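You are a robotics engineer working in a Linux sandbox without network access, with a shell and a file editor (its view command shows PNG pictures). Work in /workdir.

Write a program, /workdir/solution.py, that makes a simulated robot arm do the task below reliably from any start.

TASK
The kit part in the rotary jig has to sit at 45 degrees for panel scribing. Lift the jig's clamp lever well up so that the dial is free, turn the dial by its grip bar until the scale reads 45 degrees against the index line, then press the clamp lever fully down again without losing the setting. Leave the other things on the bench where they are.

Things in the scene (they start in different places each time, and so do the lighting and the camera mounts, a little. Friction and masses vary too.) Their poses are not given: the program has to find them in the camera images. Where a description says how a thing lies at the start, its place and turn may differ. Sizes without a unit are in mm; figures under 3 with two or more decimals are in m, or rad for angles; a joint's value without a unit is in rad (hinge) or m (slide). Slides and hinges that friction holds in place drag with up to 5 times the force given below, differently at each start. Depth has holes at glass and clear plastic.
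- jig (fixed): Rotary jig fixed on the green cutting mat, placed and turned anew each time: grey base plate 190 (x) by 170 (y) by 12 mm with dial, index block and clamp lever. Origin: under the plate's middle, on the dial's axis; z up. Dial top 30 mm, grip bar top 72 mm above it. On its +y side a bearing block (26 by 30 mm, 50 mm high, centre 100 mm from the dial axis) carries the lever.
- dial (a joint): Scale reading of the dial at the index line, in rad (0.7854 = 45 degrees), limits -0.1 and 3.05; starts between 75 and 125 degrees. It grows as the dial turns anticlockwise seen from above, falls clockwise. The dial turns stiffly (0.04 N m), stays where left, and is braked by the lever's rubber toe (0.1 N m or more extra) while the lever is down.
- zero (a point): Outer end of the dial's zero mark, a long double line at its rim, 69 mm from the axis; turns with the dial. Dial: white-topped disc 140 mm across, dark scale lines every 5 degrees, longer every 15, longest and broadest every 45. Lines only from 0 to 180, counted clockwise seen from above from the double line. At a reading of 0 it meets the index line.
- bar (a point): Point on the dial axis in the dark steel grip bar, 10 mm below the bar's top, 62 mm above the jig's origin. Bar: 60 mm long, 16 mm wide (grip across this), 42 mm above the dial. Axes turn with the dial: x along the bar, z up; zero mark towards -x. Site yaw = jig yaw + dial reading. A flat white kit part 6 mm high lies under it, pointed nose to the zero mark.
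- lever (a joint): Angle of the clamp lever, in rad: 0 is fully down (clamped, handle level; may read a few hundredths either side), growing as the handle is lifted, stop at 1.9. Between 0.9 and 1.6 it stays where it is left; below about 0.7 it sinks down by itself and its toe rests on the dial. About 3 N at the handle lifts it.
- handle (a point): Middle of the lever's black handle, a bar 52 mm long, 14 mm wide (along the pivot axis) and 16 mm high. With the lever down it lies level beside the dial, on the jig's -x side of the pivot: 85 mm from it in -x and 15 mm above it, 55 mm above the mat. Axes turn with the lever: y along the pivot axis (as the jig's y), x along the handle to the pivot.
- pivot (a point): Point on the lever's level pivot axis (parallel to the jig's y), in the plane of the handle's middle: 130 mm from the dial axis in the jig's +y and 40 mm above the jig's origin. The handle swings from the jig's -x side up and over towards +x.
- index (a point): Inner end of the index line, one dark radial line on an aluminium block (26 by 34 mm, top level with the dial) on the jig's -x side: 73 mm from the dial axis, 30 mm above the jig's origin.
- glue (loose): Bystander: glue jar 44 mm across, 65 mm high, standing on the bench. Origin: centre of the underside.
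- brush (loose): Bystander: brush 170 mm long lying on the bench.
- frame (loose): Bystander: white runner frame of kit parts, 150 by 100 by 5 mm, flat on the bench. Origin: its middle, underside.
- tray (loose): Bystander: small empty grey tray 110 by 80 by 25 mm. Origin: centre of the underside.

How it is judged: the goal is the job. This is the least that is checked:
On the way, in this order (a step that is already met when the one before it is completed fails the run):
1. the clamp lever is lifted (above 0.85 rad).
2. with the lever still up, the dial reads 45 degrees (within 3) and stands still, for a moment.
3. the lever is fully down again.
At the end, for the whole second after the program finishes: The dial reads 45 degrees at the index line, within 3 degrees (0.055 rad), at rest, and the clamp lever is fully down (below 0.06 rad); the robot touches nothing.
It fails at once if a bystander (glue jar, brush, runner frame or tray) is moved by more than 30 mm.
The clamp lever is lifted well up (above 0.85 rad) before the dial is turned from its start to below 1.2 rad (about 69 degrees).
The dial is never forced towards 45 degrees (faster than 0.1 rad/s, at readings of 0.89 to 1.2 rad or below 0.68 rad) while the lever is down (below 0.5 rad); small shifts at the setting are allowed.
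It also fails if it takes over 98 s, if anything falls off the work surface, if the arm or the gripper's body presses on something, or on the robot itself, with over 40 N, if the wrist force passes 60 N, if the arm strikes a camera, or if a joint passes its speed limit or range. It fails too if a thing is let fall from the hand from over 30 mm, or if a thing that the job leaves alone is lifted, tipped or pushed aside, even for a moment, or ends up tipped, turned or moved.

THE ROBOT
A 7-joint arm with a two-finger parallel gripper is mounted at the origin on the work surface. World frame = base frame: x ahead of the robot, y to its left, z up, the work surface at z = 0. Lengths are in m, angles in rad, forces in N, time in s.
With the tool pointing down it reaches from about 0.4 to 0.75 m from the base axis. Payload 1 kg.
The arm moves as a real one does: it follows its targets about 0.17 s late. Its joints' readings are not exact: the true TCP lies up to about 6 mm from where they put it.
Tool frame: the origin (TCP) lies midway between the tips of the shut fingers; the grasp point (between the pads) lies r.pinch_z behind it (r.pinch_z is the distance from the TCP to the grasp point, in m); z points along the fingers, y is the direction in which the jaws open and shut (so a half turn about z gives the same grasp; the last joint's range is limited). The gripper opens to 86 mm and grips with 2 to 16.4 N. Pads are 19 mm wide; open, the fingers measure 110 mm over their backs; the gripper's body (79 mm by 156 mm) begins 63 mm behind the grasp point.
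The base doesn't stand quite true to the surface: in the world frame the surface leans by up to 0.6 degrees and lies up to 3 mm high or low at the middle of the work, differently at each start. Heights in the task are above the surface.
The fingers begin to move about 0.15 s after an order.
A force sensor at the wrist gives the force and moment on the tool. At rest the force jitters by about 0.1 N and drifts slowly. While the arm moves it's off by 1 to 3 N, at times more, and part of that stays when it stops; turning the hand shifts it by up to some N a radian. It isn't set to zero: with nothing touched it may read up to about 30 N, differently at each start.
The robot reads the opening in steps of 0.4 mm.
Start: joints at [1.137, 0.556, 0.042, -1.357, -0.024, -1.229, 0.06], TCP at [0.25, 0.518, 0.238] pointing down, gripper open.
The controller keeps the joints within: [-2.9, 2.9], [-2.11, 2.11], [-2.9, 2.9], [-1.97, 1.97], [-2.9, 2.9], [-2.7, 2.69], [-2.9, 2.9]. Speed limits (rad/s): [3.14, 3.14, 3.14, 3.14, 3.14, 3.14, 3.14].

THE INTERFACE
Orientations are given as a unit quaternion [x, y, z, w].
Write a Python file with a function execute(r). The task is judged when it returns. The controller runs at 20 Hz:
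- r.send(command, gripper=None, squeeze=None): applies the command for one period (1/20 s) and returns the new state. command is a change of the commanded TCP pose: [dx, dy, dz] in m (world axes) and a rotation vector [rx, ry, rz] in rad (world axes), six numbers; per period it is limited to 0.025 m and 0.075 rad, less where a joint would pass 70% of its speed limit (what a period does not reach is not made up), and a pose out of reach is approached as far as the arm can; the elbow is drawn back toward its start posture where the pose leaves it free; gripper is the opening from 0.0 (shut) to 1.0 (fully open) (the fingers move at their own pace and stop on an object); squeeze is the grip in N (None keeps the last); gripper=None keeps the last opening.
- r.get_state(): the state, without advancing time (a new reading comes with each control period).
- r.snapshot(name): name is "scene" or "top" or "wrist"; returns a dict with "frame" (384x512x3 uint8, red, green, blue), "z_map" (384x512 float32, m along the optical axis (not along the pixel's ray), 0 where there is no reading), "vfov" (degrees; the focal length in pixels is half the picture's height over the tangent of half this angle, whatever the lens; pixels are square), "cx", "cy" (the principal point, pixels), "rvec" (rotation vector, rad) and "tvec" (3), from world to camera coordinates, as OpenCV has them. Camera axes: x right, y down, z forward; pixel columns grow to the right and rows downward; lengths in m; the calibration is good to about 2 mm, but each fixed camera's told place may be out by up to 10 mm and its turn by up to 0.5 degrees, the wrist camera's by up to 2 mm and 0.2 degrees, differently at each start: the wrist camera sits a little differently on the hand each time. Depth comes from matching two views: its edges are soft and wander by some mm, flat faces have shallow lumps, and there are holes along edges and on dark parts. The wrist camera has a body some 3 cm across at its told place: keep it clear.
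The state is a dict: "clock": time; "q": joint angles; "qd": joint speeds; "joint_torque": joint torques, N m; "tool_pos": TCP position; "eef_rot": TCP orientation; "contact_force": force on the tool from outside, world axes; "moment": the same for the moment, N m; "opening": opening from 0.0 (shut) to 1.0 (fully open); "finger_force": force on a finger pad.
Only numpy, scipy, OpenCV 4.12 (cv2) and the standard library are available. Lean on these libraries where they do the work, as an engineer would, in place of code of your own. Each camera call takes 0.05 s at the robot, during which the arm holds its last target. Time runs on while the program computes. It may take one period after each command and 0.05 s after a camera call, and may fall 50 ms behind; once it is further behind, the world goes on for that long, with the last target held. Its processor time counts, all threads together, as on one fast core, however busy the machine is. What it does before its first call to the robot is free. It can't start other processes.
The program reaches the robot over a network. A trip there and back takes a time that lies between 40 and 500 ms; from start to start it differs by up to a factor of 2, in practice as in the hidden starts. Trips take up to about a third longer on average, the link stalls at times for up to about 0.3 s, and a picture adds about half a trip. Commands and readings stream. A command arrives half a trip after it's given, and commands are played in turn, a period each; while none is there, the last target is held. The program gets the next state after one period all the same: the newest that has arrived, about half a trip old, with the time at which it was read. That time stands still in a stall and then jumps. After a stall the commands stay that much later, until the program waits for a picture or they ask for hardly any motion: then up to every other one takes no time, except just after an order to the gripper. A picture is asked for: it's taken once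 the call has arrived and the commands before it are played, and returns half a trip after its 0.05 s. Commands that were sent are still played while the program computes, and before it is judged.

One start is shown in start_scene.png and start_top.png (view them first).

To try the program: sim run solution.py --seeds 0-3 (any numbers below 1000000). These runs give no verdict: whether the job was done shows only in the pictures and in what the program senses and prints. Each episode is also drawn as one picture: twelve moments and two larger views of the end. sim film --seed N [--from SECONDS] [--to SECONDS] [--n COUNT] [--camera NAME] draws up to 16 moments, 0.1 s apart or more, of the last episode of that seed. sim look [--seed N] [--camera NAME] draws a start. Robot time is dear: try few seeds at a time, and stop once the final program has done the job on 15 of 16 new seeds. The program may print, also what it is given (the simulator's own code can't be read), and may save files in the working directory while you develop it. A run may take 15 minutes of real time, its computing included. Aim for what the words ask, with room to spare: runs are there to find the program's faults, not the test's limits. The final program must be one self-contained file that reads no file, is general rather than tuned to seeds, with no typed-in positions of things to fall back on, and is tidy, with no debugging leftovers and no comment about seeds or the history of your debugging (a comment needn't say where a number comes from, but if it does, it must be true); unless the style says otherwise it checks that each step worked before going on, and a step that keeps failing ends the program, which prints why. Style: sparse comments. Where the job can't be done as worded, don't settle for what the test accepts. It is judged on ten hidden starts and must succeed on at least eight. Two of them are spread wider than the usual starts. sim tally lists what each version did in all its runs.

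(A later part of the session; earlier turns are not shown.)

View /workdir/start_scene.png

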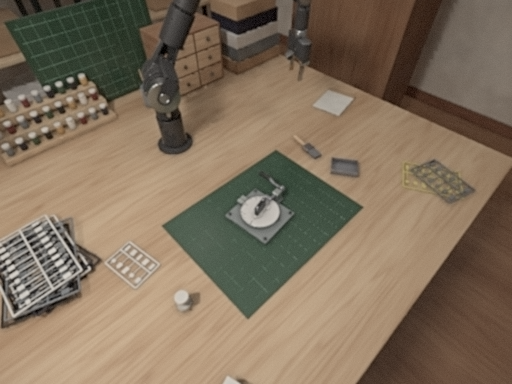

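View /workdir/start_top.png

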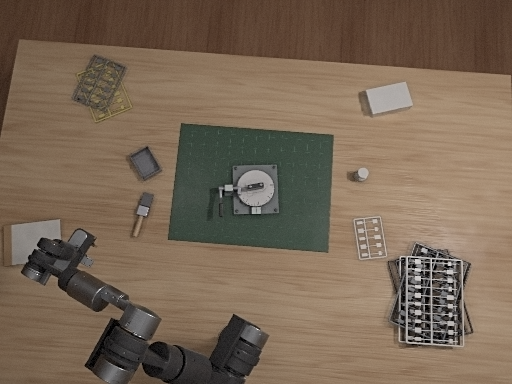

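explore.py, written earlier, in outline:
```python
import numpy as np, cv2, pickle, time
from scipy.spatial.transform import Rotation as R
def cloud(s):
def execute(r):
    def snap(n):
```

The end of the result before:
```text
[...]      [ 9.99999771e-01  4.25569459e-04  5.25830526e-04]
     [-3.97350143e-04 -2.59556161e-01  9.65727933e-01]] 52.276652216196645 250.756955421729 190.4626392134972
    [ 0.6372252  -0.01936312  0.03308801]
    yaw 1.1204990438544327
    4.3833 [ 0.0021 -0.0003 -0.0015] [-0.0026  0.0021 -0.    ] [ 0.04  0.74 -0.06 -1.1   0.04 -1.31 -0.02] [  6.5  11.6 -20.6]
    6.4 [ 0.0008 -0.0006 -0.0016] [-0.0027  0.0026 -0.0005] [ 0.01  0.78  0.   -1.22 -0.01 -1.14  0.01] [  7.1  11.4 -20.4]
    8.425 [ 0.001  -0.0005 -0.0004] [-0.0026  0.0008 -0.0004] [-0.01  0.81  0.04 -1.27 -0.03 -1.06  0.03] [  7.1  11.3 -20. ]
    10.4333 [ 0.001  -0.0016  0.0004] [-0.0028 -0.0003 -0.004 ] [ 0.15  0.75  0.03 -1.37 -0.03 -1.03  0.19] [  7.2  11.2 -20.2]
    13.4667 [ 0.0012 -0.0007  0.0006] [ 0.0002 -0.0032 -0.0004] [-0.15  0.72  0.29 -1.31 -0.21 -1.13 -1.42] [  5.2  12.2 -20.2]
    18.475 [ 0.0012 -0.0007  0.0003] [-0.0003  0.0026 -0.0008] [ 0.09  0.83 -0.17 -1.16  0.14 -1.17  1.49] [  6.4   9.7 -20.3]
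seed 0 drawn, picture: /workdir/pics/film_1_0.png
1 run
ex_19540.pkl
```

```bash
cd /workdir; python3 -c "
import cv2,numpy as np,pickle,glob
from explore import cloud
D=pickle.load(open(glob.glob('data/ex*')[0],'rb'))
I=[d['frame'][...,::-1] for d in D[3:]]
cv2.imwrite('m.png',np.vstack([np.hstack(I[:3]),np.hstack(I[3:])]))
def hm(d):
    z=cloud(d)[...,2];c=cv2.applyColorMap(np.clip((z+.005)/.09*255,0,255).astype('u1'),cv2.COLORMAP_TURBO);c[d['z_map']==0]=0;return c
I=[hm(d) for d in D[3:8]+D[:1]]
cv2.imwrite('m2.png',np.vstack([np.hstack(I[:3]),np.hstack(I[3:])]))
cv2.imwrite('m3.png',cv2.resize(D[4]['frame'][...,::-1],None,fx=2.5,fy=2.5,interpolation=cv2.INTER_CUBIC))
"
```

View /workdir/m.png

View /workdir/m2.png

View /workdir/m3.png

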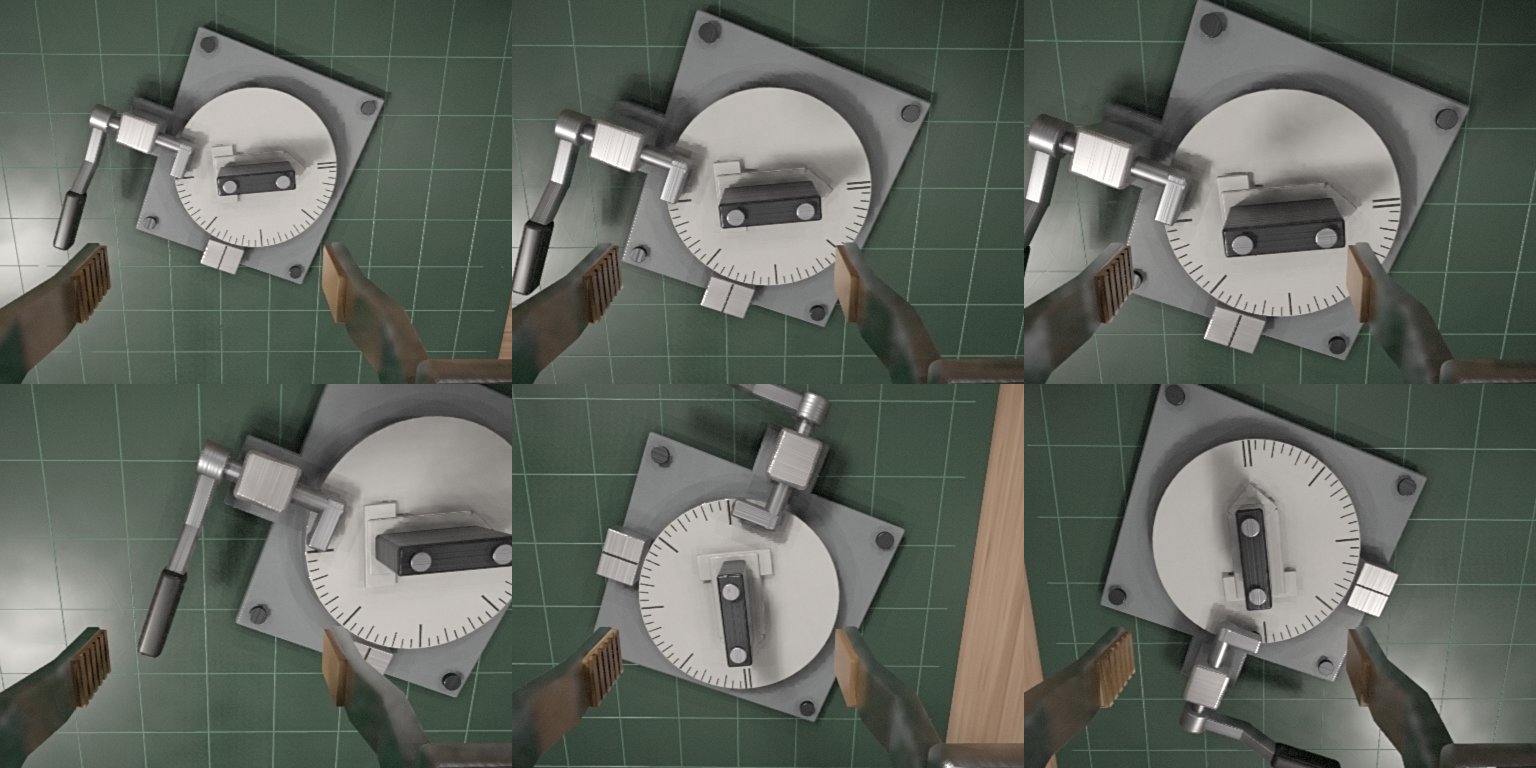

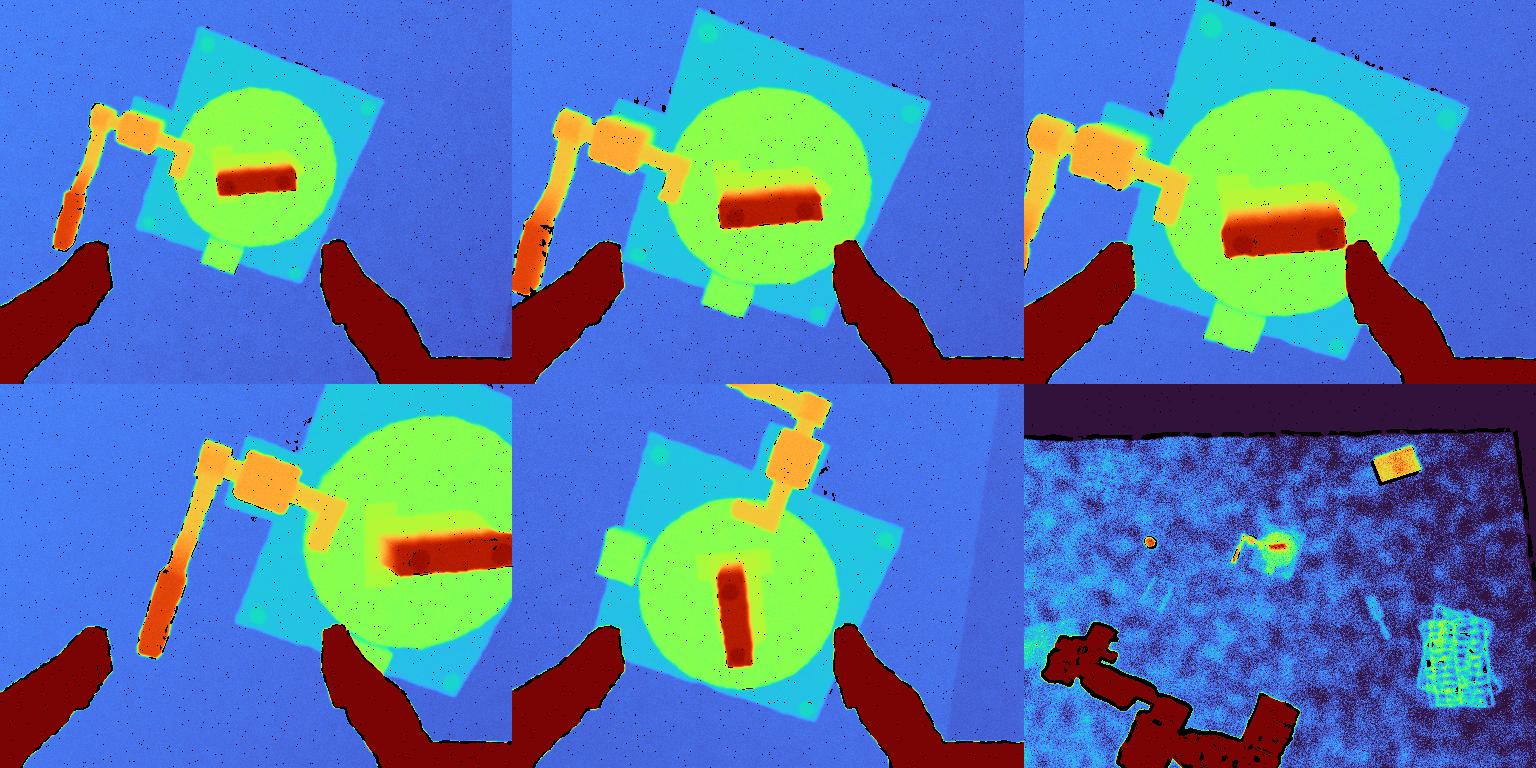

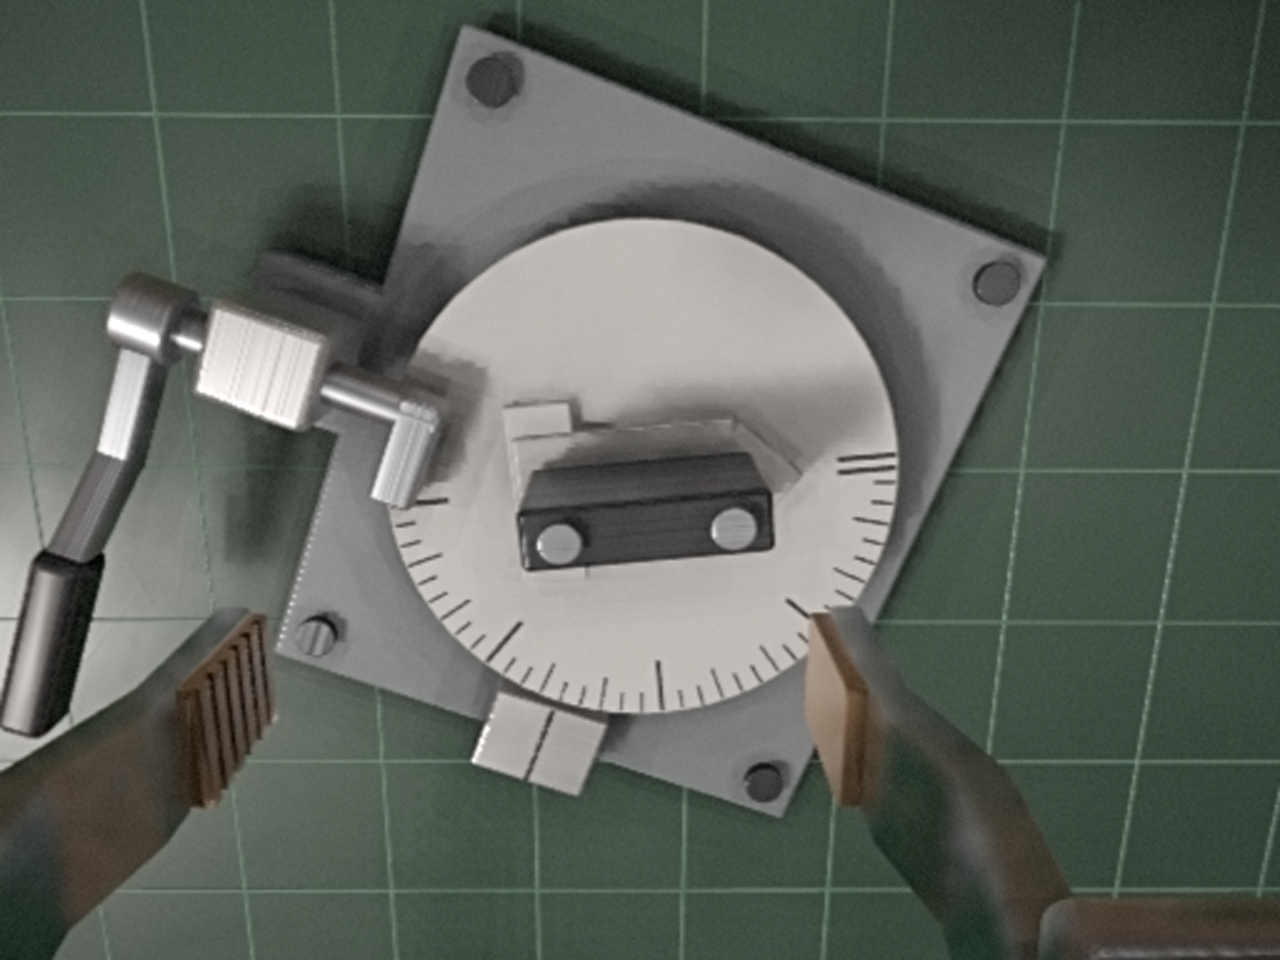

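```bash
cd /workdir; cat > a.py <<'E'
import cv2,numpy as np,pickle,glob
from explore import *
np.set_printoptions(precision=4,suppress=True)
D=pickle.load(open(glob.glob('data/ex*')[0],'rb'))
for w in D:
    st=w['state'];Rc=R.from_rotvec(np.ravel(w['rvec']));C=-Rc.inv().apply(np.ravel(w['tvec']))
    Rt=R.from_quat(st['eef_rot']);print(w['name'],C,Rt.inv().apply(C-st['tool_pos']),(Rt.inv()*Rc.inv()).as_rotvec())
w=D[3];st=w['state'];Rt=R.from_quat(st['eef_rot'])
P=(cloud(w)-st['tool_pos'])@Rt.as_matrix();P=P[(w['z_map']>0)&(P[...,2]<.02)]
im=np.zeros((800,1600,3),'u1')
for p in P:
    im[np.clip(int(700+p[2]*8000),0,799),np.clip(int(600+p[1]*8000),0,1599)]=255
    im[np.clip(int(700+p[2]*8000),0,799),np.clip(int(1400+p[0]*8000),0,1599)]=(255,255,0) if p[1]>0 else (0,255,255)
for x in (600,600-344,600+344,1400,1400-76,1400+76): im[:,x]=(0,0,255)
im[700]=(0,0,255);im[700-92]=(0,0,155)
cv2.imwrite('m.png',im)
E
python3 a.py
```

View /workdir/m.png

View /workdir/pics/film_1_0.png

```text
top [ 0.1551 -0.022   1.9194] [-0.5276  0.1455 -1.6815] [0.0719 0.2844 2.7   ]
scene [ 1.0325 -0.5089  0.9442] [-0.5842  1.1501 -0.7091] [0.6742 0.1215 0.3217]
wrist [0.2917 0.5724 0.3833] [ 0.0672  0.0143 -0.145 ] [-0.2068 -0.2059  1.5607]
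wrist [ 0.7061 -0.0336  0.3642] [ 0.0675  0.014  -0.1443] [-0.2079 -0.207   1.5602]
wrist [ 0.7056 -0.0337  0.2927] [ 0.0673  0.0141 -0.1454] [-0.2064 -0.2054  1.5603]
wrist [ 0.7056 -0.0336  0.2543] [ 0.0673  0.0141 -0.1452] [-0.2065 -0.2058  1.5604]
wrist [0.6754 0.0648 0.2656] [ 0.0673  0.0154 -0.1452] [-0.2071 -0.2054  1.5626]
wrist [0.6521 0.0475 0.2954] [ 0.0673  0.0141 -0.1451] [-0.2067 -0.2058  1.5603]
wrist [ 0.6247 -0.0872  0.2954] [ 0.0673  0.0141 -0.145 ] [-0.2067 -0.2059  1.5605]
```

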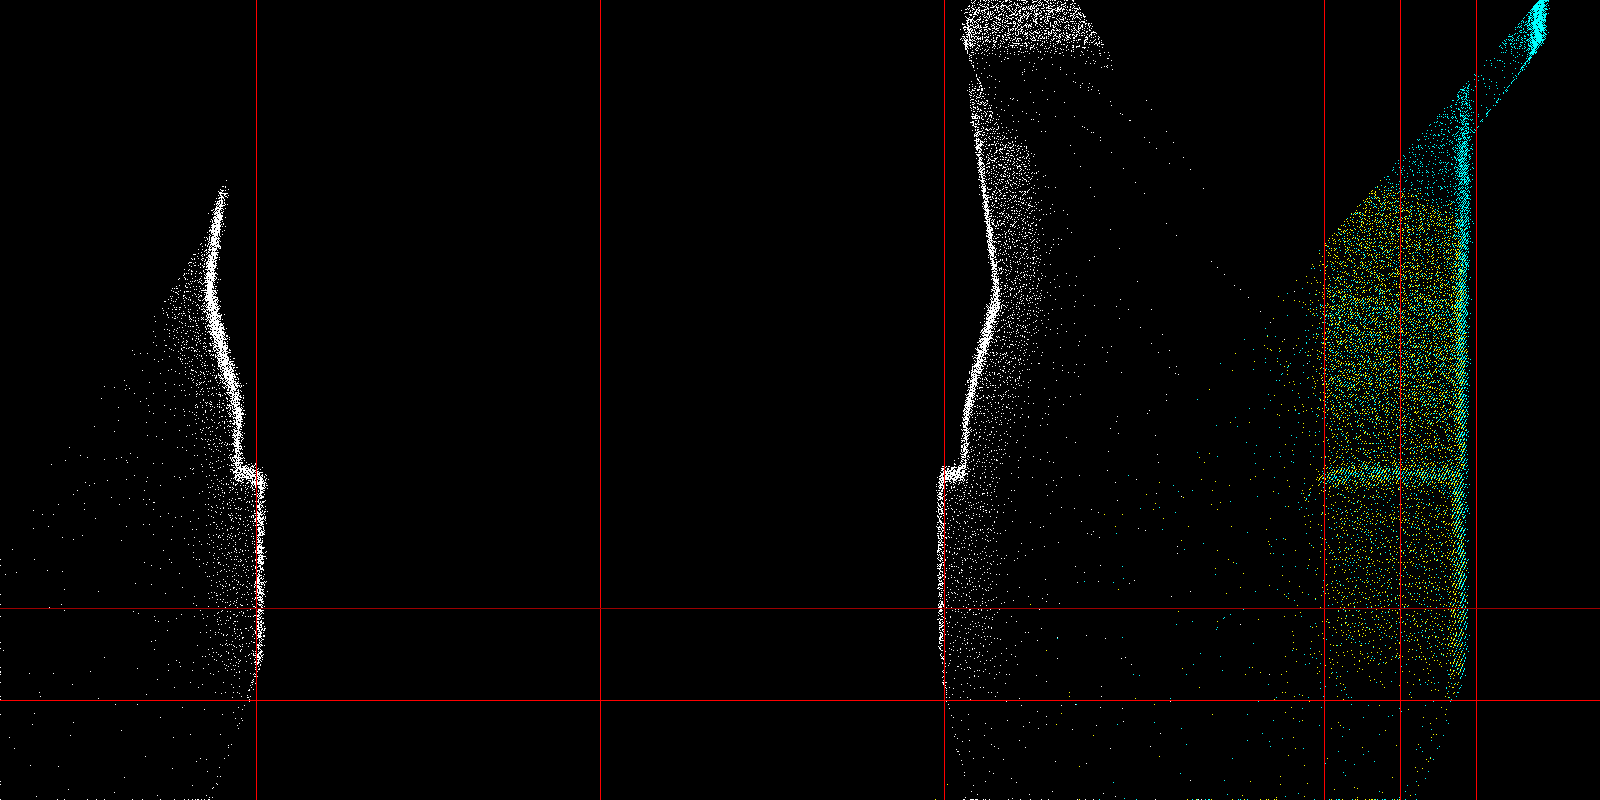

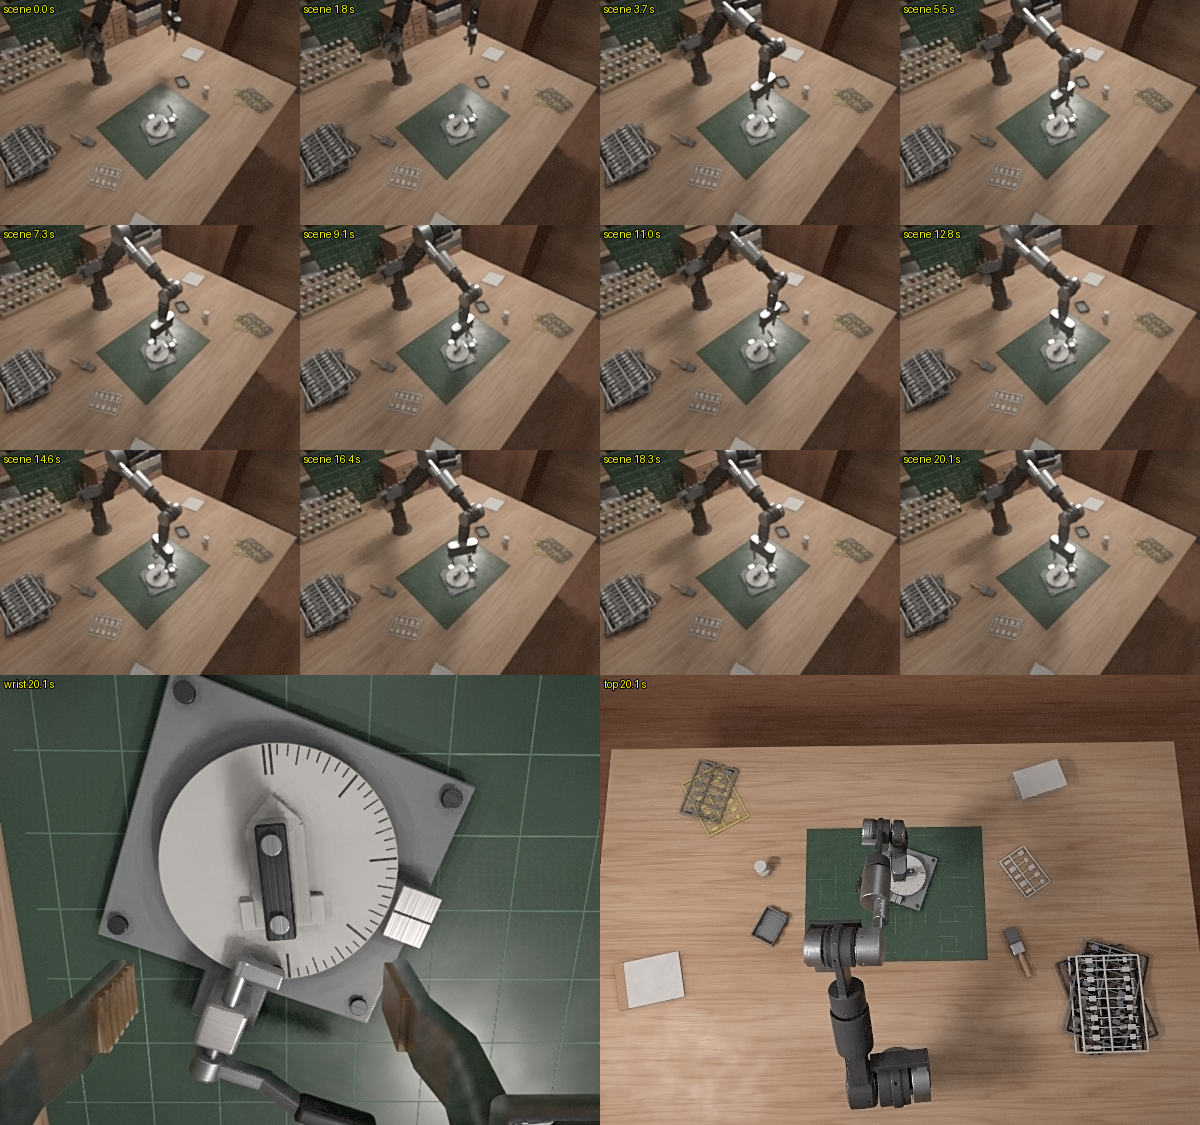

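```bash
cd /workdir; cat > vis.py <<'E'
"""Lift the jig's clamp lever, set the dial to 45 degrees and clamp it again."""
from dataclasses import dataclass

import cv2
import numpy as np
from scipy import ndimage
from scipy.optimize import least_squares
from scipy.spatial.transform import Rotation

# Jig geometry in the jig's frame (m).
DIAL_RADIUS = 0.070
DIAL_TOP = 0.030
BAR_TOP = 0.072
BAR_WIDTH = 0.016
PIVOT = np.array([0.0, 0.130, 0.040])
HANDLE_REACH = 0.085
HANDLE_RISE = 0.015
HANDLE_WIDTH = 0.014
HANDLE_HEIGHT = 0.016


class StepFailed(Exception):
    pass


def wrap(angle, period=2 * np.pi):
    return (angle + period / 2) % period - period / 2


class View:
    """A camera picture with its depth as world points."""

    def __init__(self, shot):
        depth = shot["z_map"]
        rows, cols = depth.shape
        self.focal = rows / 2 / np.tan(np.radians(shot["vfov"]) / 2)
        self.principal = np.array([shot["cx"], shot["cy"]])
        self.rot = Rotation.from_rotvec(np.ravel(shot["rvec"])).as_matrix()
        self.shift = np.ravel(shot["tvec"])
        pixels = np.stack(np.meshgrid(np.arange(cols), np.arange(rows)), -1)
        rays = np.dstack([(pixels - self.principal) / self.focal, np.ones_like(depth)])
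        self.points = (rays * depth[..., None] - self.shift) @ self.rot
        self.valid = depth > 0
        self.grey = cv2.cvtColor(shot["frame"], cv2.COLOR_RGB2GRAY).astype(np.float32)
        hsv = cv2.cvtColor(cv2.blur(shot["frame"], (3, 3)), cv2.COLOR_RGB2HSV)
        self.green = cv2.inRange(hsv, (40, 35, 15), (100, 255, 255)) > 0

    def sample(self, image, points):
        """Values of a per-pixel image where a 2-D array of world points is seen."""
        cam = points @ self.rot.T + self.shift
        pixels = self.focal * cam[..., :2] / cam[..., 2:] + self.principal
        return cv2.remap(image.astype(np.float32), pixels.astype(np.float32), None, cv2.INTER_LINEAR)


@dataclass
class Jig:
    origin: np.ndarray
    axes: np.ndarray
    yaw: float = 0.0
    reading: float = 0.0

    def world(self, local):
        return np.asarray(local) @ self.axes.T + self.origin

    def local(self, world):
        return (world - self.origin) @ self.axes

    def polar(self, radii, angles):
        """World points on the dial's plane: a row per radius, a column per angle."""
        x, y = np.outer(radii, np.cos(angles)), np.outer(radii, np.sin(angles))
        return self.world(np.dstack([x, y, np.full_like(x, DIAL_TOP)]))


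def fit_plane(points):
    """Robust fit of z = a x + b y + c."""
    points = points[:: max(1, len(points) // 2000)]
    design = np.c_[points[:, :2], np.ones(len(points))]
    guess = [0.0, 0.0, np.median(points[:, 2])]
    return least_squares(lambda p: design @ p - points[:, 2], guess, loss="cauchy", f_scale=0.002).x


def find_mat(view):
    """Frame lying on the cutting mat, and the mat's pixels."""
    mat = view.green & view.valid & (np.abs(view.points[..., 2]) < 0.025)
    if mat.sum() < 1500:
        raise StepFailed("the cutting mat is not in view")
    a, b, c = fit_plane(view.points[mat])
    x, y = view.points[mat].mean(0)[:2]
    axes = Rotation.from_rotvec([b, -a, 0.0]).as_matrix()
    return Jig(np.array([x, y, a * x + b * y + c]), axes), mat


def find_disc(view, frame, span, cell, tolerance):
    """Move the frame to the middle of the dial-sized disc that stands at dial height."""
    height = frame.local(view.points)[..., 2] - DIAL_TOP
    level = view.valid & (np.abs(height) < tolerance)
    lower = view.valid & (height < -tolerance)
    ticks = np.arange(-span, span, cell)
    x, y = np.meshgrid(ticks, ticks)
    plan = view.sample(1.0 * level - lower, frame.world(np.dstack([x, y, np.full_like(x, DIAL_TOP)])))
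    half = round(1.25 * DIAL_RADIUS / cell)
    radius = cell * np.hypot(*np.mgrid[-half:half + 1, -half:half + 1])
    disc = np.select([radius < DIAL_RADIUS, radius < half * cell], [1.0, -1.0])
    score = cv2.filter2D(plan, -1, disc / np.abs(disc).sum(), borderType=cv2.BORDER_CONSTANT)
    _, best, _, (col, row) = cv2.minMaxLoc(score)
    DBG['disc'] = best
    if best < 0.35:
        raise StepFailed("no dial found on the mat")
    return Jig(frame.world([ticks[col], ticks[row], 0.0]), frame.axes)


def locate_jig(view):
    """Rough place of the dial's axis, from a fixed camera."""
    return find_disc(view, find_mat(view)[0], span=0.36, cell=0.004, tolerance=0.011).origin


def centre_on_rim(view, jig):
    """Refine the frame's origin from the dial's top face and the edge of its white rim."""
    local = jig.local(view.points[view.valid])
    radius = np.hypot(local[:, 0], local[:, 1])
    face = (radius > 0.045) & (radius < 0.065) & (np.abs(local[:, 2] - DIAL_TOP) < 0.005)
    jig = Jig(jig.world([0.0, 0.0, np.median(local[face, 2]) - DIAL_TOP]), jig.axes)
    radii = DIAL_RADIUS + np.arange(-0.005, 0.005, 0.0002)
    angles = np.radians(np.arange(360))
    ring = ndimage.grey_closing(view.sample(view.grey, jig.polar(radii, angles)), (1, 7))
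    slope = ndimage.gaussian_filter1d(ring, 2.5, axis=0, order=1)
    sharp = slope.min(0) < -1.0
    if sharp.sum() < 120:
        raise StepFailed("the dial's rim is not clear")
    edge = (radii[slope.argmin(0)] * np.array([np.cos(angles), np.sin(angles)])).T[sharp]
    fit = least_squares(lambda p: np.linalg.norm(edge - p[:2], axis=1) - p[2],
                        [0.0, 0.0, DIAL_RADIUS], loss="cauchy", f_scale=0.0003)
    DBG['rim'] = (fit.x, (np.abs(fit.fun) < 0.0007).sum())
    if (np.abs(fit.fun) < 0.0007).sum() < 120 or abs(fit.x[2] - DIAL_RADIUS) > 0.003:
        raise StepFailed("the dial's rim does not fit a circle")
    return Jig(jig.world([*fit.x[:2], 0.0]), jig.axes)
DBG={}
E
cat > a.py <<'E'
import cv2,numpy as np,pickle,glob,time
from vis import *
np.set_printoptions(precision=4,suppress=True)
D=pickle.load(open(glob.glob('data/ex*')[0],'rb'))
for k in (0,1): print(locate_jig(View(D[k])),DBG)
O=[]
for w in D[3:]:
    t=time.time();v=View(w);m=find_mat(v)[0];j=find_disc(v,m,.24,.002,.006);j=centre_on_rim(v,j);print(j.origin,j.axes[:,2],m.local(j.origin)[2],DBG,time.time()-t)
    O.append(v.sample(v.grey,j.polar(np.arange(.045,.105,.0004),np.radians(np.arange(0,360,.2)))))
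cv2.imwrite('m.png',np.vstack(O))
E
python3 a.py
```

View /workdir/m.png

```text
[ 0.6382 -0.0354  0.0052] {'disc': 0.6275011301040649}
[ 0.6344 -0.0347  0.0162] {'disc': 0.6886418461799622}
[ 0.6347 -0.0379  0.0074] [-0.0055 -0.0069  1.    ] 0.00015573307258870736 {'disc': 0.8053297400474548, 'rim': (array([ 0.0001, -0.0003,  0.0695]), np.int64(334))} 0.02902674674987793
[ 0.6344 -0.038   0.0071] [-0.0054 -0.0067  1.    ] 0.00013304465967956008 {'disc': 0.7608461976051331, 'rim': (array([-0.0007,  0.0006,  0.0695]), np.int64(327))} 0.03140115737915039
[ 0.6342 -0.038   0.007 ] [-0.0054 -0.0069  1.    ] 0.00012652806194275026 {'disc': 0.731971263885498, 'rim': (array([-0.0006,  0.0004,  0.0694]), np.int64(315))} 0.02652263641357422
[ 0.6342 -0.0372  0.0069] [-0.0059 -0.0077  1.    ] 9.293363177787336e-05 {'disc': 0.6565955281257629, 'rim': (array([ 0.0006, -0.0004,  0.0694]), np.int64(271))} 0.026713848114013672
[ 0.6362 -0.0398  0.0071] [-0.0036 -0.0042  1.    ] 0.0001265236791619041 {'disc': 0.7811099290847778, 'rim': (array([ 0.0009, -0.0005,  0.0695]), np.int64(348))} 0.026922941207885742
[ 0.6365 -0.0363  0.0072] [-0.0092 -0.0044  0.9999] 0.00017278425982834113 {'disc': 0.8080635666847229, 'rim': (array([-0.0003, -0.0005,  0.0695]), np.int64(335))} 0.02613663673400879
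[ WARN:0@0.546] global loadsave.cpp:1063 imwrite_ Unsupported depth image for selected encoder is fallbacked to CV_8U.
```

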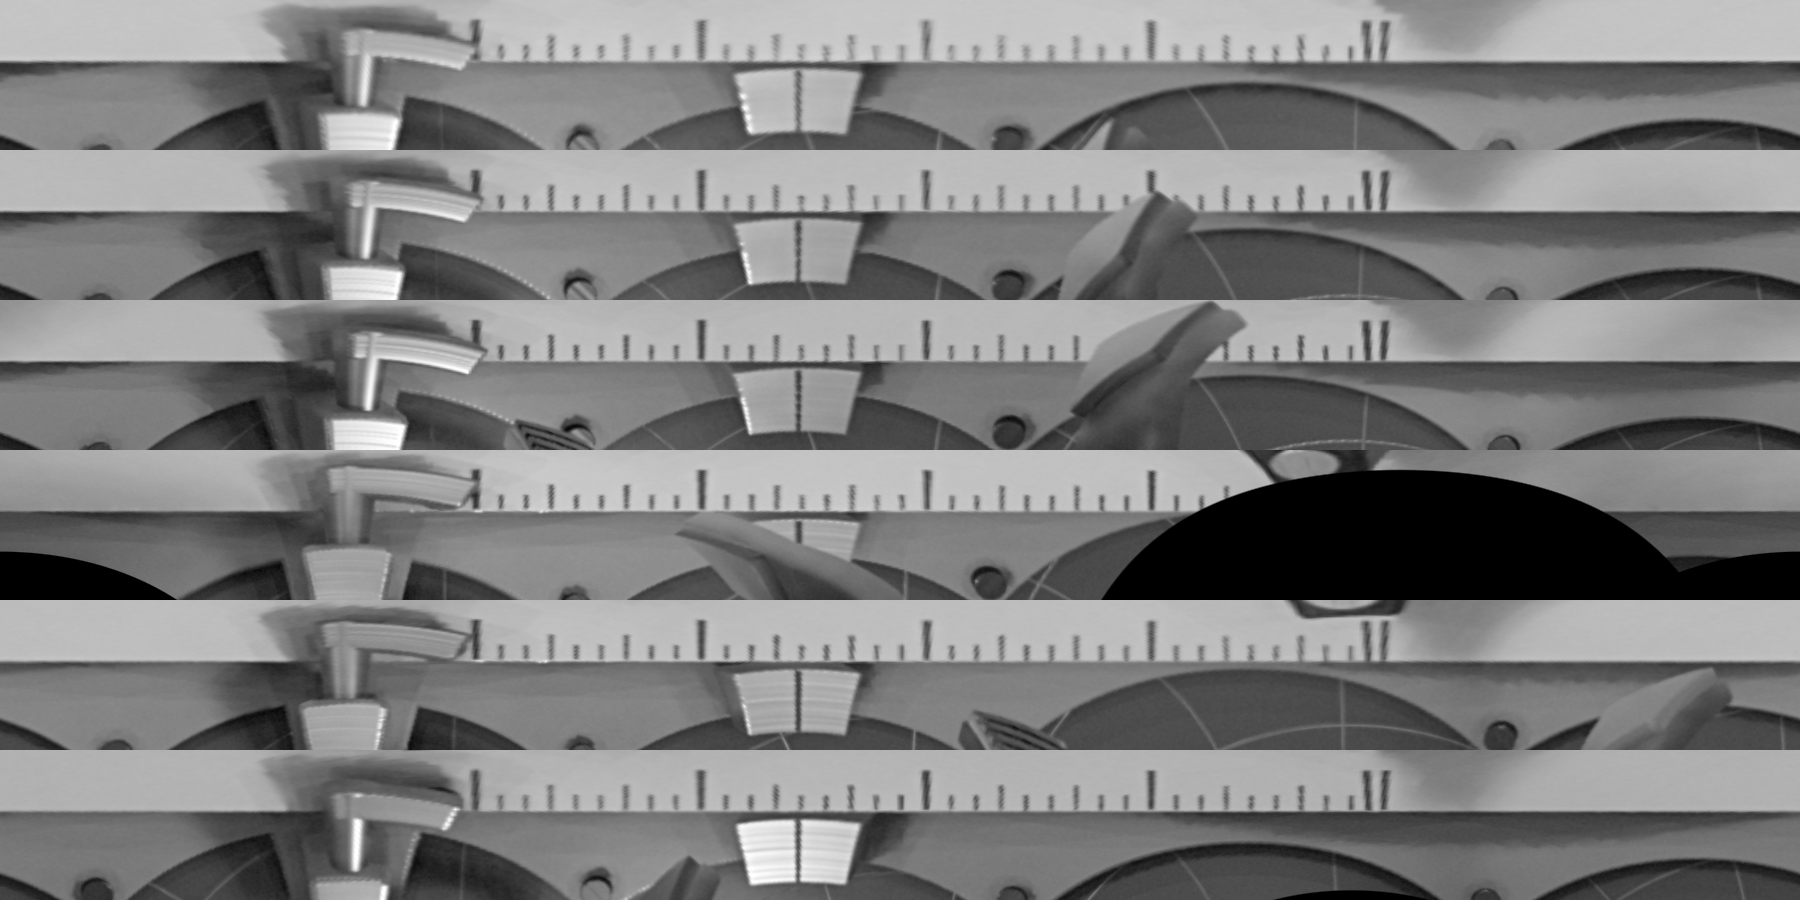

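```bash
cd /workdir; cat > solution.py <<'E'
"""Lift the jig's clamp lever, set the dial to 45 degrees and clamp it again."""
from dataclasses import dataclass

import cv2
import numpy as np
from scipy import ndimage
from scipy.optimize import least_squares
from scipy.spatial.transform import Rotation

# Jig geometry, in the jig's frame.
DIAL_RADIUS = 0.070
DIAL_TOP = 0.030
BAR_POINT = np.array([0.0, 0.0, 0.062])
BAR_WIDTH = 0.016
PIVOT = np.array([0.0, 0.130, 0.040])
HANDLE = np.array([-0.085, 0.0, 0.015])  # from the pivot, lever down
HANDLE_SIZE = np.array([0.052, 0.014, 0.016])

SETTING = np.radians(45)
SETTING_AIM = np.radians(1.0)
SETTING_LIMIT = np.radians(2.0)
LEVER_UP = 1.3
LEVER_FREE = 1.0
LEVER_DOWN = 0.04

PERIOD = 0.05
STROKE = 0.086
HALF_OPEN = 0.5
SQUEEZE = 16.0
HOVER = 0.195  # clears the raised lever
FORCE_LIMIT = 35.0
PRESS_FORCE = 8.0
TRIES = 3


class StepFailed(Exception):
    pass


def wrap(angle, period=2 * np.pi):
    return (angle + period / 2) % period - period / 2


def about(axis, angle):
    return Rotation.from_euler(axis, angle).as_matrix()


def azimuth(point):
    return np.arctan2(point[1], point[0])


@dataclass
class Frame:
    origin: np.ndarray
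    axes: np.ndarray

    @property
    def yaw(self):
        return azimuth(self.axes[:, 0])

    def world(self, local):
        return np.asarray(local) @ self.axes.T + self.origin

    def local(self, world):
        return (world - self.origin) @ self.axes

    def moved(self, offset):
        return Frame(self.world(offset), self.axes)

    def on_dial(self, x, y):
        return self.world(np.dstack([x, y, np.full_like(x, DIAL_TOP)]))

    def polar(self, radii, angles):
        """World points in the dial's plane: a row per radius, a column per angle."""
        return self.on_dial(np.outer(radii, np.cos(angles)), np.outer(radii, np.sin(angles)))


class View:
    """A camera picture with its depth as world points."""

    def __init__(self, shot, correction=0.0):
        depth = shot["z_map"]
        rows, cols = depth.shape
        self.focal = rows / 2 / np.tan(np.radians(shot["vfov"]) / 2)
        self.principal = np.array([shot["cx"], shot["cy"]])
        axes = Rotation.from_rotvec(np.ravel(shot["rvec"])).as_matrix().T
        self.camera = Frame(correction - axes @ np.ravel(shot["tvec"]), axes)
        pixels = np.dstack(np.meshgrid(np.arange(cols), np.arange(rows)))
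        rays = np.dstack([(pixels - self.principal) / self.focal, np.ones_like(depth)])
        self.points = self.camera.world(rays * depth[..., None])
        self.valid = depth > 0
        self.grey = cv2.cvtColor(shot["frame"], cv2.COLOR_RGB2GRAY)
        hsv = cv2.cvtColor(cv2.blur(shot["frame"], (3, 3)), cv2.COLOR_RGB2HSV)
        self.green = cv2.inRange(hsv, (40, 35, 15), (100, 255, 255)) > 0

    def sample(self, image, points):
        """Values of a per-pixel image where a grid of world points is seen."""
        seen = self.camera.local(points)
        pixels = self.focal * seen[..., :2] / seen[..., 2:] + self.principal
        return cv2.remap(image.astype(np.float32), pixels.astype(np.float32), None, cv2.INTER_LINEAR)

    def dial_height(self, frame):
        """Height of each pixel above the dial's top; NaN where there is no depth."""
        return np.where(self.valid, frame.local(self.points)[..., 2] - DIAL_TOP, np.nan)


def find_mat(view):
    """A frame lying in the plane of the green mat."""
    points = view.points[view.green & view.valid & (np.abs(view.points[..., 2]) < 0.03)]
    if len(points) < 1500:
        raise StepFailed("the cutting mat is not in view")
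    points = points[::len(points) // 1500]
    x, y, z = np.median(points, axis=0)
    design = np.c_[points[:, :2] - [x, y], np.ones(len(points))]
    a, b, z = least_squares(lambda p: design @ p - points[:, 2], [0.0, 0.0, z], loss="cauchy", f_scale=0.002).x
    return Frame(np.array([x, y, z]), Rotation.from_rotvec([b, -a, 0.0]).as_matrix())


def find_dial(view, span, cell, tolerance):
    """A frame under the dial-sized disc that stands at dial height above the mat."""
    mat = find_mat(view)
    height = view.dial_height(mat)
    steps = np.arange(-span, span, cell)
    plan = view.sample(1.0 * (np.abs(height) < tolerance) - (height < -tolerance),
                       mat.on_dial(*np.meshgrid(steps, steps)))
    half = round(1.25 * DIAL_RADIUS / cell)
    radius = cell * np.hypot(*np.mgrid[-half:half + 1, -half:half + 1])
    disc = np.select([radius < DIAL_RADIUS, radius < half * cell], [1.0, -1.0])
    score = cv2.filter2D(plan, -1, disc / np.abs(disc).sum(), borderType=cv2.BORDER_CONSTANT)
    _, best, _, (col, row) = cv2.minMaxLoc(score)
    if best < 0.35:
        raise StepFailed("no dial found on the mat")
    return mat.moved([steps[col], steps[row], 0.0])


def centre_on_rim(view, dial):
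    """Refine the frame from the height of the dial's face and the edge of its white rim."""
    angles = np.radians(np.arange(360))
    face = view.sample(view.dial_height(dial), dial.polar(np.arange(0.045, 0.065, 0.002), angles))
    dial = dial.moved([0.0, 0.0, np.nanmedian(face)])
    radii = DIAL_RADIUS + np.arange(-0.005, 0.005, 0.0002)
    ring = ndimage.grey_closing(view.sample(view.grey, dial.polar(radii, angles)), (1, 7))
    slope = ndimage.gaussian_filter1d(ring, 2.5, axis=0, order=1)
    edge = (radii[slope.argmin(0)] * np.array([np.cos(angles), np.sin(angles)])).T
    fit = least_squares(lambda p: np.linalg.norm(edge - p[:2], axis=1) - p[2],
                        [0.0, 0.0, DIAL_RADIUS], loss="cauchy", f_scale=0.0003)
    if np.mean(np.abs(fit.fun) < 0.0007) < 0.4 or abs(fit.x[2] - DIAL_RADIUS) > 0.003:
        raise StepFailed("the dial's rim is not clear")
    return dial.moved([*fit.x[:2], 0.0])


def dark_lines(view, dial, radii, angles):
    """Contrast of thin dark radial lines in the dial's plane, and where that plane is in view."""
    points = dial.polar(radii, angles)
    grey = view.sample(view.grey, points)
    ground = ndimage.grey_closing(grey, (1, len(angles) // 100), mode="wrap")
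    level = ndimage.median_filter(np.abs(view.dial_height(dial)) < 0.005, 3)
    return (ground - grey) / (ground + 1), view.sample(level, points)


def find_zero(view, dial, angles):
    """Direction of the zero mark, by matching the whole scale."""
    radii = np.arange(0.054, 0.0685, 0.001)
    lines, level = dark_lines(view, dial, radii, angles)
    lines = lines * level
    scale = np.zeros_like(lines)
    for mark in (-1.7, 1.7, *range(5, 181, 5)):
        inner = 0.053 if mark < 5 or mark % 45 == 0 else 0.059 if mark % 15 == 0 else 0.063
        scale += np.outer(radii > inner, np.exp(-(wrap(angles + np.radians(mark)) / 0.01) ** 2))
    lines, scale = lines - lines.mean(), scale - scale.mean()
    match = np.fft.irfft(np.fft.rfft(lines) * np.fft.rfft(scale).conj()).sum(0)
    if match.max() < 0.5 * np.linalg.norm(lines) * np.linalg.norm(scale):
        raise StepFailed("the dial's scale cannot be read")
    return angles[match.argmax()]


def find_index(view, dial, angles):
    """Direction of the dark line on the block that stands level with the dial."""
    lines, level = dark_lines(view, dial, np.arange(0.077, 0.095, 0.001), angles)
    per_degree = len(angles) // 360
    block = ndimage.uniform_filter1d(level.mean(0), 24 * per_degree, mode="wrap")
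    near = np.abs(wrap(angles - angles[block.argmax()])) < np.radians(4)
    line = ndimage.gaussian_filter1d(lines.mean(0), 0.3 * per_degree, mode="wrap") * near
    if block.max() < 0.6 or line.max() < 0.1:
        raise StepFailed("the index line is not in view")
    return angles[line.argmax()]


def read_dial(view):
    """The jig's frame and the scale reading, from a wrist picture."""
    dial = centre_on_rim(view, find_dial(view, span=0.26, cell=0.002, tolerance=0.006))
    angles = np.radians(np.arange(0, 360, 0.1))
    index = find_index(view, dial, angles)
    reading = wrap(find_zero(view, dial, angles) - index)
    return Frame(dial.origin, dial.axes @ about("z", index + np.pi)), reading


def read_lever(view, jig):
    """The lever's angle and the handle's sideways offset, by fitting the handle's box to the depth."""
    points = jig.local(view.points[view.valid]) - PIVOT
    reach = np.hypot(points[:, 0], points[:, 2])
    points = points[(np.abs(points[:, 1]) < 0.014) & (reach > 0.06) & (reach < 0.12) & (points[:, 2] > -0.01)]
    ridge = points[np.abs(points[:, 1]) < 0.005]
    eye = jig.local(view.camera.origin) - PIVOT

    def gap(points, angle):
        """Distance from the two faces of the handle that are turned to the camera."""
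        turn = about("y", angle)
        local = (points @ turn - HANDLE)[:, ::2]
        half = HANDLE_SIZE[::2] / 2
        outside = np.maximum(np.abs(local) - half, 0)
        corner = half * [-1, np.sign((eye @ turn - HANDLE)[2])]
        return np.hypot(local - corner, outside[:, ::-1]).min(1)

    angles = np.arange(-0.15, 1.95, 0.005)
    support = [np.exp(-(gap(ridge, angle) / 0.002) ** 2).sum() for angle in angles]
    if max(support) < 40:
        raise StepFailed("the lever's handle is not in view")
    angle = angles[np.argmax(support)]
    return angle, np.percentile(points[gap(points, angle) < 0.004, 1], [5, 95]).mean()


class Arm:
    """Moves the tool, pointing down, by position and yaw."""

    def __init__(self, robot):
        self.robot = robot
        self.state = robot.get_state()
        self.target = np.array(self.state["tool_pos"])
        self.turn = Rotation.from_quat(self.state["eef_rot"])
        self.yaw = azimuth(self.turn.as_matrix()[:, 0])
        self.tare()

    @property
    def force(self):
        return self.state["contact_force"] - self.bias

    def tare(self):
        self.bias = np.array(self.state["contact_force"])

    def step(self, position, yaw, **grip):
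        turn = Rotation.from_euler("xz", [np.pi, yaw])
        command = np.r_[position - self.target, (turn * self.turn.inv()).as_rotvec()]
        self.state = self.robot.send(command, **grip)
        self.target, self.turn, self.yaw = np.array(position), turn, yaw

    def hold(self, seconds, **grip):
        for _ in range(round(seconds / PERIOD)):
            self.step(self.target, self.yaw, **grip)

    def follow(self, path, seconds, guarded=True):
        """Run along path(s) -> (position, yaw) for s from 0 to 1, easing in and out."""
        for t in np.linspace(0, 1, int(np.ceil(seconds / PERIOD)) + 1)[1:]:
            self.step(*path(t * t * (3 - 2 * t)))
            if guarded and np.linalg.norm(self.force) > FORCE_LIMIT:
                raise StepFailed("the hand meets too much force")

    def move(self, position, yaw=None, speed=0.18, guarded=True):
        start, start_yaw = self.target, self.yaw
        shift, spin = position - start, 0.0 if yaw is None else yaw - start_yaw
        seconds = max(np.linalg.norm(shift) / speed, abs(spin) / 0.9, 0.4)
        self.follow(lambda s: (start + s * shift, start_yaw + s * spin), seconds, guarded)

    def settle(self):
        """Wait until the readings show the arm at rest after the last command."""
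        self.hold(0.4)
        for _ in range(40):
            near = np.linalg.norm(self.state["tool_pos"] - self.target) < 0.005
            turned = (Rotation.from_quat(self.state["eef_rot"]) * self.turn.inv()).magnitude() < 0.02
            if near and turned and np.abs(self.state["qd"]).max() < 0.03:
                return
            self.hold(PERIOD)

    def place(self, position, yaw=None, speed=0.18):
        """Move, then take out what the arm falls short by."""
        self.move(position, yaw, speed)
        self.settle()
        error = position - self.state["tool_pos"]
        if np.linalg.norm(error) > 0.01:
            raise StepFailed("the arm does not reach its goal")
        self.move(self.target + error)

    def jaws(self, opening):
        """Move the fingers and return their gap once they have stopped."""
        before = self.state["opening"]
        history = []
        for _ in range(60):
            self.hold(PERIOD, gripper=opening, squeeze=SQUEEZE)
            history.append((self.state["clock"], self.state["opening"]))
            now, gap = history[-1]
            earlier = [g for t, g in history if t <= now - 0.15]
            stopped = earlier and abs(earlier[-1] - gap) < 0.008 and abs(gap - before) > 0.05
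            if stopped or abs(gap - opening) < 0.03:
                break
        return gap * STROKE


def easy_yaw(yaw, position, sweep=0.0):
    """The one of two equal grasps that keeps the last joint nearest mid-range over a turn."""
    middle = azimuth(position) - sweep / 2
    return middle + wrap(yaw - middle, np.pi)


class Job:
    def __init__(self, robot):
        self.robot = robot
        self.arm = Arm(robot)
        self.camera_error = np.zeros(3)
        self.jig = None

    def tcp_for(self, local):
        """TCP position that puts the grasp point at a point of the jig."""
        return self.jig.world(local) - [0.0, 0.0, self.robot.pinch_z]

    def rise(self, guarded=True):
        top = self.jig.origin[2] + HOVER
        if self.arm.target[2] < top - 0.01:
            self.arm.move(np.r_[self.arm.target[:2], top], guarded=guarded)

    def look(self, local, yaw, measure):
        """Hover over a point of the jig and measure; shift a little if the picture does not serve."""
        self.rise()
        self.arm.hold(PERIOD, gripper=1.0)
        for shift in ([0.0, 0.0, 0.0], [-0.02, 0.015, 0.0], [0.015, -0.02, 0.02]):
            self.arm.move(self.jig.world(np.add([*local, HOVER], shift)), yaw)
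            self.arm.settle()
            self.arm.tare()
            try:
                return measure(View(self.robot.snapshot("wrist"), about("z", yaw) @ self.camera_error))
            except StepFailed as failure:
                reason = failure
        raise reason

    def look_at_dial(self, yaw):
        self.jig, reading = self.look([0.0, 0.0], yaw, read_dial)
        print(f"dial reads {np.degrees(reading):.1f} degrees")
        return reading

    def look_at_lever(self):
        yaw = self.lever_yaw()
        x = -0.04 - 0.05 * np.cos(yaw - self.jig.yaw)
        angle, offset = self.look([x, PIVOT[1]], yaw, lambda view: read_lever(view, self.jig))
        print(f"lever at {angle:.2f} rad")
        return angle, offset

    def lever_yaw(self):
        return easy_yaw(self.jig.yaw, self.jig.world(PIVOT))

    def survey(self):
        """Find the jig, and the wrist camera's error from two views with the hand turned between."""
        for camera in ("top", "scene"):
            try:
                self.jig = find_dial(View(self.robot.snapshot(camera)), span=0.36, cell=0.004, tolerance=0.011)
                break
            except StepFailed as failure:
                print(f"{camera} camera: {failure}")
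        else:
            raise StepFailed("the jig was not found")
        yaws = azimuth(self.jig.origin) + np.array([1.1, -1.1])
        self.look_at_dial(yaws[0])
        first = self.jig.origin
        self.look_at_dial(yaws[1])
        turns = about("z", yaws)[:, :2, :2]
        self.camera_error[:2] = np.linalg.solve(turns[0] - turns[1], (self.jig.origin - first)[:2])
        if np.linalg.norm(self.camera_error) > 0.008:
            raise StepFailed("two views of the jig disagree")
        self.jig.origin += about("z", yaws[1]) @ self.camera_error

    def grasp(self, position, yaw, width):
        """Come down on a bar and grip it; False if the fingers do not close on it."""
        arm = self.arm
        arm.hold(PERIOD, gripper=HALF_OPEN)
        arm.move(np.r_[position[:2], arm.target[2]], yaw)
        arm.move(position + [0.0, 0.0, 0.035])
        arm.place(position, speed=0.06)
        arm.tare()
        return abs(arm.jaws(0.0) - width) < 0.004

    def release(self):
        self.arm.jaws(HALF_OPEN)
        self.rise()

    def swing_lever(self, start, end, offset):
        """Carry the handle along its arc, letting it swivel between the pads."""
        def tcp(angle):
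            return self.tcp_for(PIVOT + about("y", angle) @ HANDLE + [0.0, offset, -0.002])

        arm, yaw = self.arm, self.lever_yaw()
        if self.grasp(tcp(start), yaw, HANDLE_SIZE[1]):
            trim = arm.target - tcp(start)
            arm.follow(lambda s: (tcp(start + s * (end - start)) + trim, yaw), 0.5 + abs(end - start) / 0.45)
            arm.settle()
            if end < start:
                self.press()
        self.release()

    def press(self):
        """Push down on the gripped handle until it bears on its stop."""
        arm = self.arm
        for _ in range(40):
            if arm.force[2] > PRESS_FORCE:
                break
            arm.step(arm.target - [0.0, 0.0, 0.00025], arm.yaw)
        arm.hold(0.3)

    def set_lever(self, goal, reached, failure):
        angle, offset = self.look_at_lever()
        for _ in range(TRIES):
            self.swing_lever(angle, goal, offset)
            angle, offset = self.look_at_lever()
            if reached(angle):
                return
        raise StepFailed(failure)

    def set_dial(self):
        arm = self.arm
        reading = self.look_at_dial(arm.yaw)
        for _ in range(TRIES):
            sweep = SETTING - reading
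            yaw = easy_yaw(self.jig.yaw + reading, self.jig.origin, sweep)
            if self.grasp(self.tcp_for(BAR_POINT), yaw, BAR_WIDTH):
                centre = arm.target
                arm.follow(lambda s: (centre, yaw + s * sweep), 0.6 + abs(sweep) / 0.45)
                arm.settle()
            self.release()
            reading = self.look_at_dial(arm.yaw)
            if abs(reading - SETTING) < SETTING_AIM:
                return
        if abs(reading - SETTING) > SETTING_LIMIT:
            raise StepFailed("the dial does not come to its setting")

    def run(self):
        self.survey()
        for _ in range(2):
            self.set_lever(LEVER_UP, lambda angle: angle > LEVER_FREE, "the lever does not stay up")
            self.set_dial()
            self.set_lever(0.0, lambda angle: angle < LEVER_DOWN, "the lever does not go fully down")
            if abs(self.look_at_dial(self.arm.yaw) - SETTING) < SETTING_LIMIT:
                return
        raise StepFailed("clamping shifts the dial off its setting")

    def withdraw(self):
        if self.jig is not None:
            self.arm.jaws(HALF_OPEN)
            self.rise(guarded=False)


def execute(r):
    job = Job(r)
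    try:
        job.run()
        print("done: the dial is set and clamped")
    except StepFailed as failure:
        print(f"stopped: {failure}")
        job.withdraw()
E
cat > harness.txt <<'E'

import pickle as _pk, time as _tm
_exec = execute
class _Log:
    def __init__(s,r): s.r=r; s.pinch_z=r.pinch_z; s.L=[]; s.S=[]; s.cmd=np.array(r.get_state()['tool_pos']); s.tag=''
    def get_state(s): return s.r.get_state()
    def send(s,c,**k):
        st=s.r.send(c,**k); s.cmd=s.cmd+c[:3]; s.L.append((dict(st),s.cmd,np.array(c),k,_LOG['tag'])); return st
    def snapshot(s,n):
        x=s.r.snapshot(n); s.S.append((n,x,s.r.get_state())); return x
_LOG={'tag':''}
def _tagged(cls,name):
    f=getattr(cls,name)
    def g(self,*a,**k):
        old=_LOG['tag'];_LOG['tag']=old+'/'+name
        try: return f(self,*a,**k)
        finally: _LOG['tag']=old
    setattr(cls,name,g)
for _n in ('look','grasp','release','swing_lever','press','set_dial'): _tagged(Job,_n)
_sv=Job.survey
def _sv2(self):
    _sv(self); print('jig',np.round(self.jig.origin,3),'yaw %.0f'%np.degrees(self.jig.yaw),'camerr',np.round(self.camera_error*1e3,1)); _LOG['jig']=(self.jig.origin,self.jig.axes)
Job.survey=_sv2
def execute(r):
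    l=_Log(r)
    try: _exec(l)
    finally:
        n='data/run_%d.pkl'%(_tm.time()*10%1e7); _pk.dump((l.L,l.S,_LOG),open(n,'wb')); print(n)
E
cat > a.py <<'E'
import cv2,numpy as np,pickle,glob,time
from solution import *
np.set_printoptions(precision=4,suppress=True)
D=pickle.load(open(glob.glob('data/ex*')[0],'rb'))
for w in D[3:]:
    t=time.time();v=View(w)
    try:
        j,rd=read_dial(v);print(j.origin,np.degrees([j.yaw,rd]),time.time()-t)
    except StepFailed as e: print(e)
    try:print(read_lever(v,j),time.time()-t)
    except StepFailed as e: print(e)
E
python3 a.py
```

```text
[ 0.6347 -0.0379  0.0074] [-20.4007 115.5   ] 0.07249236106872559
(np.float64(-0.004999999999999866), np.float64(-0.0011352997278860325)) 0.1138155460357666
[ 0.6344 -0.038   0.0072] [-20.4007 115.5   ] 0.046423912048339844
(np.float64(-0.004999999999999866), np.float64(-0.0013897459162325668)) 0.09751033782958984
[ 0.6343 -0.038   0.0071] [-20.4006 115.5   ] 0.04441571235656738
the lever's handle is not in view
the index line is not in view
(np.float64(-0.004999999999999866), np.float64(0.00011491855898165858)) 0.09777116775512695
[ 0.6363 -0.0397  0.0071] [-20.4003 115.6   ] 0.0444028377532959
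the lever's handle is not in view
[ 0.6365 -0.0363  0.0073] [-20.5015 115.6   ] 0.04443216323852539
(np.float64(-0.00999999999999987), np.float64(-0.003513337903602343)) 0.07031726837158203
```

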